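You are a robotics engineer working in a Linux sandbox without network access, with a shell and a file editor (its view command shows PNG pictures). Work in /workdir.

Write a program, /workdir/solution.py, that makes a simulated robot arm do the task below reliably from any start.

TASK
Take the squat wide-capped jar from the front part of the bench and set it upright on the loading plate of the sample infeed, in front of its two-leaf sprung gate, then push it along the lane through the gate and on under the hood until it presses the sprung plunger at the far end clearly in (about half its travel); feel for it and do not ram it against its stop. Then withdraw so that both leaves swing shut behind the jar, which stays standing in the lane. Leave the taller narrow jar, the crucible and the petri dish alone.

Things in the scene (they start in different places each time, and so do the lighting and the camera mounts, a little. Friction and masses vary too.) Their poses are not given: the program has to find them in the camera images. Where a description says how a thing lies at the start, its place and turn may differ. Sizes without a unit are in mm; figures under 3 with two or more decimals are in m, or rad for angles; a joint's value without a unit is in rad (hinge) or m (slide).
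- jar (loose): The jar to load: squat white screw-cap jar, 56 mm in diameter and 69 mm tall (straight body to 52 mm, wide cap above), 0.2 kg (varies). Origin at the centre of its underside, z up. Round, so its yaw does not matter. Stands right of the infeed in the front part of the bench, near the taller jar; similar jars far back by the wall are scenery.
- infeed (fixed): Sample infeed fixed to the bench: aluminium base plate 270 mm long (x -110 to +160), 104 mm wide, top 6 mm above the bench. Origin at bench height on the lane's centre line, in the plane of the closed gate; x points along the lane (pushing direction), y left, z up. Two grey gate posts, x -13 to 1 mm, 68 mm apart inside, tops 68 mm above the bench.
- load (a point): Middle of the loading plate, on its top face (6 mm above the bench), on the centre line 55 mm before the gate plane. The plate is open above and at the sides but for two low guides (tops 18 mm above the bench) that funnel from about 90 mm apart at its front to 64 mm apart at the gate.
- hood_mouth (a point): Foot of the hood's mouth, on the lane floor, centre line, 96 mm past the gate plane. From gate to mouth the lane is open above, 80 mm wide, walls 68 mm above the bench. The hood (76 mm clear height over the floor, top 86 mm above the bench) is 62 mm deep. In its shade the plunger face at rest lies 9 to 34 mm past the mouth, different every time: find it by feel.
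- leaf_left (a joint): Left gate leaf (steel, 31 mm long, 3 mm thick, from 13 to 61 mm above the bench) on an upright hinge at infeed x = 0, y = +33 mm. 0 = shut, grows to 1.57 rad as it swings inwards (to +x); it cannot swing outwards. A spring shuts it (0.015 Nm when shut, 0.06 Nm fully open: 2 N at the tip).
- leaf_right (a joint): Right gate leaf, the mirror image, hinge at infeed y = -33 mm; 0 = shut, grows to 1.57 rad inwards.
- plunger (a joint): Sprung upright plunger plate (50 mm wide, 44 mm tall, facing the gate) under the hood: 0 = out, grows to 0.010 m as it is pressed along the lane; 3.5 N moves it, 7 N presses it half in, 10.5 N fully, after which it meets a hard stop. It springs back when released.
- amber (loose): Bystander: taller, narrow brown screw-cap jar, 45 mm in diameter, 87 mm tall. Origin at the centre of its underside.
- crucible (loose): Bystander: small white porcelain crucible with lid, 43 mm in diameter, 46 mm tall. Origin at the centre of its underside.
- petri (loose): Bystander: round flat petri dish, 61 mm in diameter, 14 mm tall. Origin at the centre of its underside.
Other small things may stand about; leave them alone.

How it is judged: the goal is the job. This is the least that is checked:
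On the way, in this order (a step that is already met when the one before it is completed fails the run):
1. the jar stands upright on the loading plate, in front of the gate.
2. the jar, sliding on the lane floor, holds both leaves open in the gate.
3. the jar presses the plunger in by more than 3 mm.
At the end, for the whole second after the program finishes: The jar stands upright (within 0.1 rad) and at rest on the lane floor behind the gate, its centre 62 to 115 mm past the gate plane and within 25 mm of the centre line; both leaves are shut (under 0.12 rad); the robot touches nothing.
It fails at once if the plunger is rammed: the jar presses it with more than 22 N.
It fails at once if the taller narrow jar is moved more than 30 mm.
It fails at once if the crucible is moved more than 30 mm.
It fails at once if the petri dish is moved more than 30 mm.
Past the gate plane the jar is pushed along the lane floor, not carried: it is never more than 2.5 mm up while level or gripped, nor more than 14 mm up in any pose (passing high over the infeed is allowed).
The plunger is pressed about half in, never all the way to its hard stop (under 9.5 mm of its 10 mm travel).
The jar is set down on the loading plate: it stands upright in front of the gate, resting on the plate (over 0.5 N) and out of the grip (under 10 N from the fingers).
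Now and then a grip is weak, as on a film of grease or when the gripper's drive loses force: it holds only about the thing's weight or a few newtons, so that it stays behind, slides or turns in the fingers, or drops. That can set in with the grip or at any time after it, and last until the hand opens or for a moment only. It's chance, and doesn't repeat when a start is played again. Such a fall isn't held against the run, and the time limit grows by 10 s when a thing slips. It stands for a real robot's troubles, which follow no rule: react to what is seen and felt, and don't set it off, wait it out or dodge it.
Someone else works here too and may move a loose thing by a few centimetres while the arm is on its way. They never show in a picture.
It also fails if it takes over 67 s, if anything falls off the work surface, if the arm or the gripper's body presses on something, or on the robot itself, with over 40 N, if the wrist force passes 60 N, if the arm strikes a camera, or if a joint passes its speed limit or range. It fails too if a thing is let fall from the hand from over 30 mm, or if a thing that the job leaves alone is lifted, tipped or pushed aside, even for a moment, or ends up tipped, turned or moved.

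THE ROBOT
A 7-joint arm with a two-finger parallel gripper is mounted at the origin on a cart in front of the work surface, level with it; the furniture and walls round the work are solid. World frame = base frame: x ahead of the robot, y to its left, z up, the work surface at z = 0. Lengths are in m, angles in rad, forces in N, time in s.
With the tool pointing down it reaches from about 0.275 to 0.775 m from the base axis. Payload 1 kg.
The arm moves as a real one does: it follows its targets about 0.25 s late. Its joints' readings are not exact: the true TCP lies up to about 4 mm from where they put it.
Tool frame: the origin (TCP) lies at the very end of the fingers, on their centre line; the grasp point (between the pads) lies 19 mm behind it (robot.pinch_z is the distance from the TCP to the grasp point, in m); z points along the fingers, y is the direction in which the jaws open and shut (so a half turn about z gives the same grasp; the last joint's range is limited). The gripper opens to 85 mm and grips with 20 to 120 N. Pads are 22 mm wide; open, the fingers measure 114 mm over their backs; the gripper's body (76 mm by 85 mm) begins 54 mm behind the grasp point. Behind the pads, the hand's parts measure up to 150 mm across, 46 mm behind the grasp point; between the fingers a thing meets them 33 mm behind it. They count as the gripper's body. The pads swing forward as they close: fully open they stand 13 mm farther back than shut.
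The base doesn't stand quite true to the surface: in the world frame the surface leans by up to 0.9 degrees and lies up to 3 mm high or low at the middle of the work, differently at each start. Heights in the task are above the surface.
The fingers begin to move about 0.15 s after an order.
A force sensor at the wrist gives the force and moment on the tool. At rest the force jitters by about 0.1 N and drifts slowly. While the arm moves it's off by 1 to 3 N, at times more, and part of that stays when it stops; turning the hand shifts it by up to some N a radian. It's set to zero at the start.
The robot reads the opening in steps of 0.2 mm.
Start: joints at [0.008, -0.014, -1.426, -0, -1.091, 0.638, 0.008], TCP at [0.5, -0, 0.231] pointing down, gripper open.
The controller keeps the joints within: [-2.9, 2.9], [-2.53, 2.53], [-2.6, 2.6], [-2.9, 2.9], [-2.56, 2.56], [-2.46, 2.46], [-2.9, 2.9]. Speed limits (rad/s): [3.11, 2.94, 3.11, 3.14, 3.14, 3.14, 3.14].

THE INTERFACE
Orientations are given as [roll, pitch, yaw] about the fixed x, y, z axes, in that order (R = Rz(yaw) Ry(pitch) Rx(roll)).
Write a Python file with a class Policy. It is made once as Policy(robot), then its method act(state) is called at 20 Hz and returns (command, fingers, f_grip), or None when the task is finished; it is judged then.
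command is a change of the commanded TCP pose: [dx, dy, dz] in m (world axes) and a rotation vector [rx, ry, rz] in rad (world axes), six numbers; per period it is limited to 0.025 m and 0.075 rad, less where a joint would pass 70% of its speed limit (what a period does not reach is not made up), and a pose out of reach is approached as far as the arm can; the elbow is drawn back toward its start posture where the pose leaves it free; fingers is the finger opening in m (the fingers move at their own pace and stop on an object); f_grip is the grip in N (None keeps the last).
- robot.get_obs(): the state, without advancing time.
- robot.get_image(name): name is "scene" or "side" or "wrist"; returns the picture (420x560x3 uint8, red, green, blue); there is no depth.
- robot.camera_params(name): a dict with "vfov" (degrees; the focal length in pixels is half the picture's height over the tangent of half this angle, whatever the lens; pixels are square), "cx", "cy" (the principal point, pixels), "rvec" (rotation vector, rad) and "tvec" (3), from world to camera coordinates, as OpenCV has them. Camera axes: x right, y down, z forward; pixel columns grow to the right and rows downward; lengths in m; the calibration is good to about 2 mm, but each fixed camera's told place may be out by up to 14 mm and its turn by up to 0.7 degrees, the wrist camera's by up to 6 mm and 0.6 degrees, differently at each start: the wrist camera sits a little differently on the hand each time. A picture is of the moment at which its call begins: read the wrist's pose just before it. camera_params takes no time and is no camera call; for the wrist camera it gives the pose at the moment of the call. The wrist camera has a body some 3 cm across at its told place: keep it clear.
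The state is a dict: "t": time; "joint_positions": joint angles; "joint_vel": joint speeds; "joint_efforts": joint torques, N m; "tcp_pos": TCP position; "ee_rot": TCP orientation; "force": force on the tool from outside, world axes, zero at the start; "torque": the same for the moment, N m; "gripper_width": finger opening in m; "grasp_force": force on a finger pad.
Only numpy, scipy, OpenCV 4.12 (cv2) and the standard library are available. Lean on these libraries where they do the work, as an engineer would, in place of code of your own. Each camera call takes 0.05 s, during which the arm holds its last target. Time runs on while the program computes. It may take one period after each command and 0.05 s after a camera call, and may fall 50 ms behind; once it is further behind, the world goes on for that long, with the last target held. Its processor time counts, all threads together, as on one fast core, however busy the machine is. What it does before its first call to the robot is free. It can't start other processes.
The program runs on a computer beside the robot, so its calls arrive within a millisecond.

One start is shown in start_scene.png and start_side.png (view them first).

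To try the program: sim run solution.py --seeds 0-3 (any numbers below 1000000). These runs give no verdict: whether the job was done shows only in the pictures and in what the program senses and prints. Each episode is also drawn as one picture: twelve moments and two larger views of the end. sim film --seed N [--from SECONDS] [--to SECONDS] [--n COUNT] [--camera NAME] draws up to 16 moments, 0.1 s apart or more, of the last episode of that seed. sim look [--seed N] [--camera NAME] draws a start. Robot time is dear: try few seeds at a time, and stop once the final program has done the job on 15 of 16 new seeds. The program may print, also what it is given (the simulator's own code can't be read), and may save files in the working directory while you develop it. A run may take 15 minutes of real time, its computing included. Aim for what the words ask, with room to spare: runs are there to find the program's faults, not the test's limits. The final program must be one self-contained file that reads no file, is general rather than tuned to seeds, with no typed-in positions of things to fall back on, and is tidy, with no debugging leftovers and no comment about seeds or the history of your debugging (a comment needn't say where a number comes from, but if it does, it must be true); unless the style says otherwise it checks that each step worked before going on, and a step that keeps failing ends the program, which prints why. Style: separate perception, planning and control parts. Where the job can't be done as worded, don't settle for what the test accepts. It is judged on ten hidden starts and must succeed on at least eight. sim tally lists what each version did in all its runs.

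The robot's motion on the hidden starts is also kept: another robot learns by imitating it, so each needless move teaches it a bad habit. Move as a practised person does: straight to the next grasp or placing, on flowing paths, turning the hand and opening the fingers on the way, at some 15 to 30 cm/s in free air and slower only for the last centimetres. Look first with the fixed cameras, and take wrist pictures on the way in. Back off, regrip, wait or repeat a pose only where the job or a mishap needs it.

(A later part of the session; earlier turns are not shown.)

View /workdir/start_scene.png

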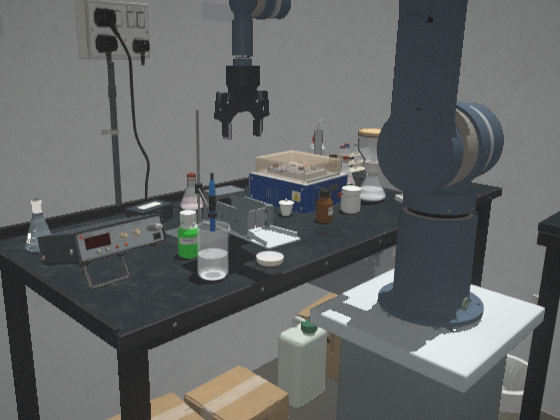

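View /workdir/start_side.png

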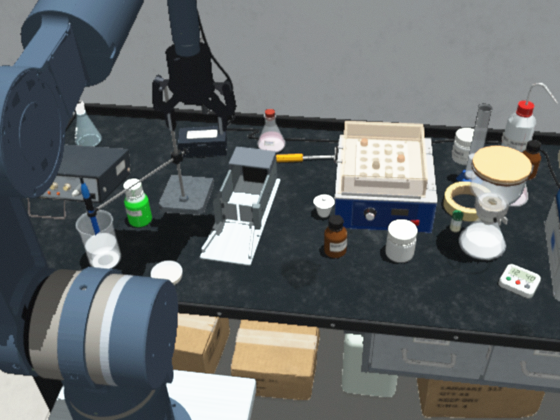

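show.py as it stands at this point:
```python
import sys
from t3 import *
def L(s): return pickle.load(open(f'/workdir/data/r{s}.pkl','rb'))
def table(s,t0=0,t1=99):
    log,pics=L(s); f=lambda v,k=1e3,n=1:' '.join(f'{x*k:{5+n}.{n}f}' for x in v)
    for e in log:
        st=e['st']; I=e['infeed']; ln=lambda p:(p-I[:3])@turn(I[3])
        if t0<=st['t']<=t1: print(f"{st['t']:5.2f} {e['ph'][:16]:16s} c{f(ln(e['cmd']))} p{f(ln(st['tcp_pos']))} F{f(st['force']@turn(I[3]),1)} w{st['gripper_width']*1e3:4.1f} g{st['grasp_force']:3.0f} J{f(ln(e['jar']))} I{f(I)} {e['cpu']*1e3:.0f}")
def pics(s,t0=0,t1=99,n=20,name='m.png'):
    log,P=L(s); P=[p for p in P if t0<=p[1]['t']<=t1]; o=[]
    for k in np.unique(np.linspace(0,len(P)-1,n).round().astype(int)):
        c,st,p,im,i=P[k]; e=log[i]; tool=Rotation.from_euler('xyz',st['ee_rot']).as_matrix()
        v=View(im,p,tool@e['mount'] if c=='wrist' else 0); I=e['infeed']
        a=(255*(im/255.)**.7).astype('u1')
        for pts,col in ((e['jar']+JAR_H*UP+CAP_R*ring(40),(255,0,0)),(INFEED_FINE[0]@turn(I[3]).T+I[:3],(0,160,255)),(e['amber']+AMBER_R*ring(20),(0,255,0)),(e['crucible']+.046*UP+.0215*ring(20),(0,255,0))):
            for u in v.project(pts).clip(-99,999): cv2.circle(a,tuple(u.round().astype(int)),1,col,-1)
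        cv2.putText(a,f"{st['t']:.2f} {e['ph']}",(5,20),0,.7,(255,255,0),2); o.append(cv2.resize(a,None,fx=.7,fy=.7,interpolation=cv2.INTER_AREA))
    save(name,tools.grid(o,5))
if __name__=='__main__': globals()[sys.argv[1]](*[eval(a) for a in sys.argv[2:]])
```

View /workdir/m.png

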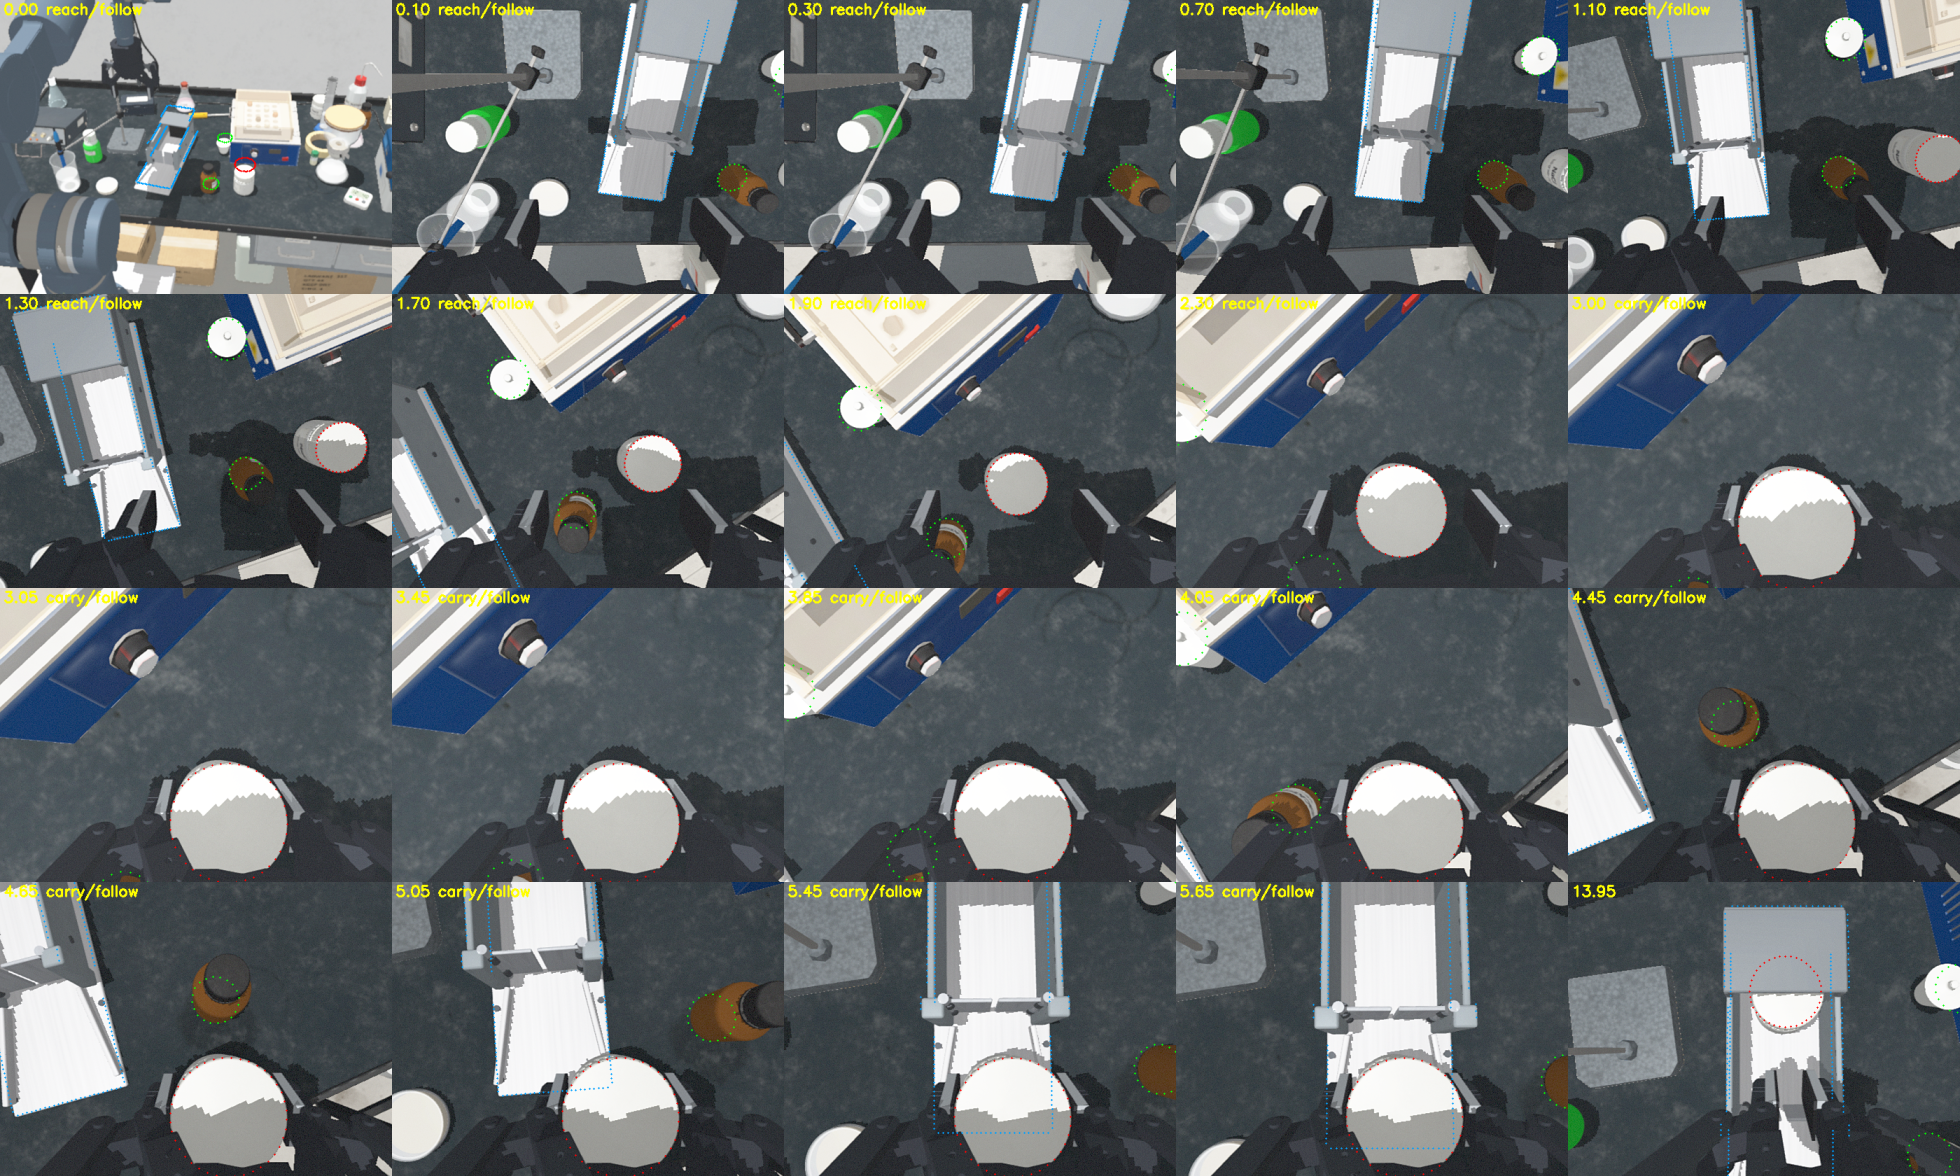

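```bash
cd /workdir; python3 show.py table 0 6.3 9.3 | cut -c1-150; sim film --seed 0 --from 8.6 --to 11.6 --n 16 --camera wrist
```

View /workdir/pics/film_26_0.png

```text
 6.30 carry/set_down   c -48.1   -0.1   36.4 p -47.6   -0.1   40.0 F  -0.2   -0.3   -2.1 w54.1 g 42 J -60.1   -2.0   29.4 I 499.8  -66.3    0.4 -154.0
 6.35 carry/set_down   c -48.1   -0.1   36.0 p -47.7   -0.0   39.4 F   0.0    0.1   -1.8 w54.1 g 42 J -60.1   -2.0   29.4 I 499.8  -66.3    0.4 -154.0
 6.40 carry/set_down   c -48.1   -0.1   35.6 p -47.7   -0.0   38.9 F   0.0    0.0   -2.3 w54.1 g 42 J -60.1   -2.0   29.4 I 499.8  -66.3    0.4 -154.0
 6.45 carry/set_down/h c -47.5   -0.0   38.6 p -47.5   -0.0   38.6 F  -1.1    0.1    4.6 w54.1 g 43 J -60.1   -2.0   29.4 I 499.8  -66.3    0.4 -154.0
 6.50 get_behind/wait  c -47.5   -0.0   38.6 p -46.8   -0.0   38.6 F  -0.8    0.0    3.1 w54.1 g 43 J -60.1   -2.0   29.4 I 499.8  -66.3    0.4 -154.0
 6.55 get_behind/wait  c -47.5   -0.0   38.6 p -46.6   -0.0   38.6 F  -1.3   -0.3    7.0 w54.1 g 43 J -60.1   -2.0   29.4 I 499.8  -66.3    0.4 -154.0
 6.60 get_behind/wait  c -47.5   -0.0   38.6 p -46.6   -0.0   38.6 F  -1.2   -0.1    7.1 w54.1 g 43 J -60.1   -2.0   29.4 I 499.8  -66.3    0.4 -154.0
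 6.65 get_behind/wait  c -47.5   -0.0   38.6 p -46.6   -0.0   38.6 F  -1.3   -0.1    6.9 w54.1 g 43 J -60.1   -2.0   29.4 I 499.8  -66.3    0.4 -154.0
 6.70 get_behind/move/ c -48.4   -0.0   38.6 p -46.6   -0.0   38.5 F   0.8    0.2    1.2 w60.0 g  0 J -60.1   -2.0   29.4 I 499.8  -66.3    0.4 -154.0
 6.75 get_behind/move/ c -51.0   -0.0   38.4 p -46.7    0.0   38.5 F   0.4    0.2    0.6 w67.1 g  0 J -60.1   -2.0   29.4 I 499.8  -66.3    0.4 -154.0
 6.80 get_behind/move/ c -55.3   -0.0   38.2 p -46.7    0.0   38.5 F   0.0    0.1    0.3 w70.0 g  0 J -60.1   -2.0   29.4 I 499.8  -66.3    0.4 -154.0
 6.85 get_behind/move/ c -61.4   -0.0   37.9 p -46.7    0.0   38.5 F   0.3    0.1    0.3 w70.0 g  0 J -60.1   -2.0   29.4 I 499.8  -66.3    0.4 -154.0
 6.90 get_behind/move/ c -68.9    0.0   37.6 p -47.0    0.1   38.2 F   0.3   -0.1    0.9 w70.0 g  0 J -60.1   -2.0   29.4 I 499.8  -66.3    0.4 -154.0
 6.95 get_behind/move/ c -76.2    0.0   37.2 p -49.3    0.1   37.5 F   0.5    0.0    0.6 w70.0 g  0 J -60.1   -2.0   29.4 I 499.8  -66.3    0.4 -154.0
 7.00 get_behind/move/ c -82.6    0.0   36.9 p -53.3    0.1   36.7 F   0.4    0.2    0.3 w70.0 g  0 J -60.1   -2.0   29.4 I 499.8  -66.3    0.4 -154.0
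 7.05 get_behind/move/ c -88.2    0.0   36.7 p -57.8    0.0   36.4 F   0.6   -0.5    0.6 w70.0 g  0 J -60.1   -2.0   29.4 I 499.8  -66.3    0.4 -154.0
 7.10 get_behind/move/ c -92.9    0.1   36.4 p -62.6   -0.1   36.4 F   0.6    0.4    0.8 w70.0 g  0 J -60.1   -2.0   29.4 I 499.8  -66.3    0.4 -154.0
 7.15 get_behind/move/ c -97.0    0.1   36.3 p -67.9   -0.0   36.4 F   0.6    0.9    1.1 w70.0 g  0 J -60.1   -2.0   29.4 I 499.8  -66.3    0.4 -154.0
 7.20 get_behind/move/ c-100.4    0.1   36.1 p -73.4    0.0   36.4 F  -0.3   -0.0    0.3 w70.0 g  0 J -60.1   -2.0   29.4 I 499.8  -66.3    0.4 -154.0
 7.25 get_behind/move/ c-101.9    0.1   36.0 p -78.7    0.0   36.4 F  -0.3    0.4   -0.7 w70.0 g  0 J -60.1   -2.0   29.4 I 499.8  -66.3    0.4 -154.0
 7.30 get_behind/move/ c-102.4    0.1   36.0 p -83.7    0.1   36.3 F  -0.1    0.0   -0.3 w70.0 g  0 J -60.1   -2.0   29.4 I 499.8  -66.3    0.4 -154.0
 7.35 get_behind/wait  c -98.9    0.4   36.0 p -84.7    0.4   36.1 F   0.6    0.2    0.8 w69.8 g  0 J -52.4    0.4    5.8 I 496.4  -66.1    0.4 -154.9
 7.45 get_behind/wait  c -98.9    0.4   36.0 p -91.5    0.4   36.0 F  -0.4    0.7    0.1 w65.3 g  0 J -52.4    0.4    5.8 I 496.4  -66.1    0.4 -154.9
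 7.50 get_behind/wait  c -98.9    0.4   36.0 p -93.6    0.4   36.1 F  -0.1    0.1    0.1 w60.7 g  0 J -52.4    0.4    5.8 I 496.4  -66.1    0.4 -154.9
 7.55 get_behind/wait  c -98.9    0.4   36.0 p -95.0    0.4   36.3 F   0.3    0.3    0.0 w60.3 g  0 J -52.4    0.4    5.8 I 496.4  -66.1    0.4 -154.9
 7.60 get_behind/wait  c -98.9    0.4   36.0 p -95.9    0.4   36.5 F   0.1    0.2   -0.1 w59.1 g  0 J -52.4    0.4    5.8 I 496.4  -66.1    0.4 -154.9
 7.65 get_behind/wait  c -98.9    0.4   36.0 p -96.6    0.4   36.6 F   0.0   -0.1   -0.1 w53.2 g  0 J -52.4    0.4    5.8 I 496.4  -66.1    0.4 -154.9
 7.70 get_behind/wait  c -98.9    0.4   36.0 p -97.1    0.4   36.6 F   0.1    0.2   -0.2 w45.8 g  0 J -52.4    0.4    5.8 I 496.4  -66.1    0.4 -154.9
 7.75 get_behind/wait  c -98.9    0.4   36.0 p -97.5    0.4   36.5 F  -0.0    0.2   -0.1 w38.3 g  0 J -52.4    0.4    5.8 I 496.4  -66.1    0.4 -154.9
 7.80 push/move/follow c -98.0    0.3   36.0 p -97.9    0.4   36.5 F   0.4    0.4   -0.1 w30.8 g  0 J -52.4    0.4    5.8 I 496.4  -66.1    0.4 -154.9
 7.85 push/move/follow c -95.4    0.3   36.0 p -98.1    0.4   36.4 F   0.3    0.1   -0.1 w23.3 g  0 J -52.4    0.4    5.8 I 496.4  -66.1    0.4 -154.9
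 7.90 push/move/follow c -91.1    0.3   36.0 p -98.2    0.4   36.4 F   0.1    0.2   -0.0 w16.6 g  0 J -52.4    0.4    5.8 I 496.4  -66.1    0.4 -154.9
 7.95 push/move/follow c -86.1    0.2   36.0 p -98.2    0.4   36.4 F   0.3    0.2    0.0 w15.9 g  0 J -52.4    0.4    5.8 I 496.4  -66.1    0.4 -154.9
 8.00 push/move/follow c -81.1    0.1   36.0 p -98.2    0.4   36.4 F   0.3    0.1    0.6 w15.9 g  0 J -52.4    0.4    5.8 I 496.4  -66.1    0.4 -154.9
 8.05 push/move/follow c -76.1    0.1   36.0 p -97.7    0.4   35.8 F  -0.7    0.4   -0.5 w15.9 g  0 J -52.4    0.4    5.8 I 496.4  -66.1    0.4 -154.9
 8.10 push/move/follow c -71.1    0.0   36.0 p -95.1    0.6   35.6 F  -0.2    0.2    0.4 w15.9 g  0 J -52.4    0.4    5.8 I 496.4  -66.1    0.4 -154.9
 8.15 push/move/follow c -66.1    0.0   36.0 p -91.6    0.8   35.7 F  -1.0   -0.6   -0.2 w15.9 g  0 J -52.4    0.4    5.8 I 496.4  -66.1    0.4 -154.9
 8.20 push/move/follow c -61.1    0.0   36.0 p -87.8    1.1   36.0 F  -2.1   -0.3   -0.4 w15.9 g  1 J -52.4    0.4    5.8 I 496.4  -66.1    0.4 -154.9
 8.25 push/move/follow c -56.1    0.0   36.0 p -83.3    1.1   36.4 F   0.1   -0.4   -0.1 w15.9 g  0 J -52.4    0.4    5.8 I 496.4  -66.1    0.4 -154.9
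 8.30 push/move/follow c -51.1    0.0   36.0 p -78.7    1.0   36.6 F   0.6   -0.2    0.1 w15.9 g  0 J -52.4    0.4    5.8 I 496.4  -66.1    0.4 -154.9
 8.35 push/move/follow c -46.1   -0.0   36.0 p -74.2    0.9   36.6 F  -0.9   -1.1    0.6 w15.9 g  0 J -52.4    0.4    5.8 I 496.4  -66.1    0.4 -154.9
 8.40 push/move/follow c -41.1   -0.0   36.0 p -69.7    0.8   36.5 F  -0.3   -0.3    1.0 w15.9 g  0 J -52.4    0.4    5.8 I 496.4  -66.1    0.4 -154.9
 8.45 push/move/follow c -36.1    0.0   36.0 p -65.0    0.6   36.4 F  -1.3   -0.3    0.7 w15.9 g  0 J -52.4    0.4    5.8 I 496.4  -66.1    0.4 -154.9
 8.50 push/move/follow c -31.1   -0.0   36.0 p -60.7    0.5   36.2 F  -2.8    0.4    1.9 w15.9 g  1 J -52.4    0.4    5.8 I 496.4  -66.1    0.4 -154.9
 8.55 push/move/follow c -26.1    0.0   36.0 p -56.2    0.4   36.0 F  -3.4   -0.3    2.7 w15.9 g  2 J -52.4    0.4    5.8 I 496.4  -66.1    0.4 -154.9
 8.60 push/move/follow c -21.1    0.0   36.0 p -51.5    0.3   36.0 F  -4.2   -1.1    2.3 w15.9 g  2 J -52.4    0.4    5.8 I 496.4  -66.1    0.4 -154.9
 8.65 push/move/follow c -16.1   -0.0   36.0 p -47.0    0.1   35.8 F  -5.6   -3.1    4.0 w15.9 g  3 J -52.4    0.4    5.8 I 496.4  -66.1    0.4 -154.9
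 8.70 push/move/follow c -11.1    0.0   36.0 p -42.2    0.0   35.7 F  -5.9   -3.1    2.6 w15.9 g  3 J -52.4    0.4    5.8 I 496.4  -66.1    0.4 -154.9
 8.75 push/move/follow c  -6.1   -0.0   36.0 p -37.6   -0.1   35.5 F  -4.7   -1.7    3.2 w15.9 g  3 J -52.4    0.4    5.8 I 496.4  -66.1    0.4 -154.9
 8.80 push/move/follow c  -1.1    0.0   36.0 p -32.3   -0.2   35.6 F  -4.8   -3.0    4.5 w15.9 g  3 J -52.4    0.4    5.8 I 496.4  -66.1    0.4 -154.9
 8.85 push/move/follow c   3.9    0.0   36.0 p -26.9   -0.3   35.8 F  -4.5   -0.9    1.2 w15.9 g  2 J -52.4    0.4    5.8 I 496.4  -66.1    0.4 -154.9
 8.90 push/move/follow c   8.9   -0.0   36.0 p -21.5   -0.3   36.0 F  -2.2   -1.3    0.7 w15.9 g  1 J -52.4    0.4    5.8 I 496.4  -66.1    0.4 -154.9
 8.95 push/move/follow c  13.5    0.0   36.0 p -16.2   -0.3   36.1 F  -3.0   -1.4    0.0 w15.9 g  1 J -52.4    0.4    5.8 I 496.4  -66.1    0.4 -154.9
 9.00 push/move/follow c  17.4   -0.0   36.0 p -11.1   -0.3   36.1 F  -1.2   -1.1    0.7 w15.9 g  1 J -52.4    0.4    5.8 I 496.4  -66.1    0.4 -154.9
 9.05 push/move/follow c  20.7   -0.0   36.0 p  -6.0   -0.3   36.1 F  -1.4   -0.7    0.3 w15.9 g  0 J -52.4    0.4    5.8 I 496.4  -66.1    0.4 -154.9
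 9.10 push/move/follow c  23.6    0.0   36.0 p  -0.9   -0.3   36.2 F  -0.9   -0.3   -0.2 w15.9 g  0 J -52.4    0.4    5.8 I 496.4  -66.1    0.4 -154.9
 9.15 push/move/follow c  26.1    0.0   36.0 p   4.0   -0.4   36.3 F   0.7    0.1    0.3 w15.9 g  0 J -52.4    0.4    5.8 I 496.4  -66.1    0.4 -154.9
 9.20 push/move/follow c  28.3   -0.0   36.0 p   8.4   -0.3   36.3 F  -3.1   -0.1    1.9 w15.9 g  3 J -52.4    0.4    5.8 I 496.4  -66.1    0.4 -154.9
 9.25 push/move/follow c  30.1   -0.0   36.0 p  10.4   -0.1   35.5 F  -6.7   -0.2    2.0 w15.9 g  2 J -52.4    0.4    5.8 I 496.4  -66.1    0.4 -154.9
 9.30 push/move/follow c  31.7   -0.0   36.0 p  13.4    0.0   35.0 F  -6.2   -0.5   -0.0 w15.9 g  2 J -52.4    0.4    5.8 I 496.4  -66.1    0.4 -154.9
picture: /workdir/pics/part_0_0.png
```

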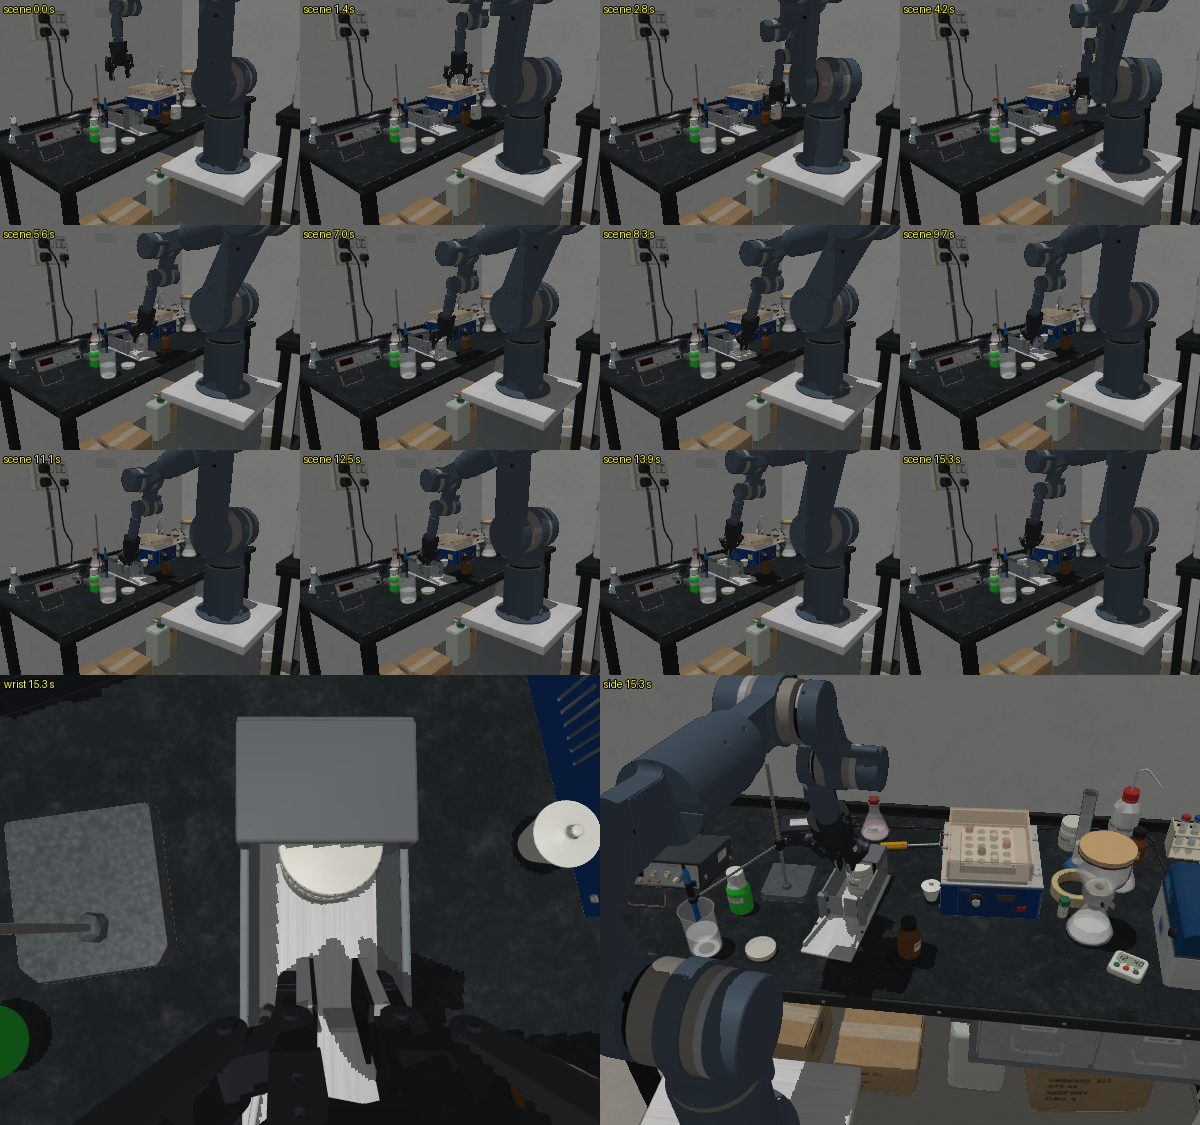

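View /workdir/pics/part_0_0.png

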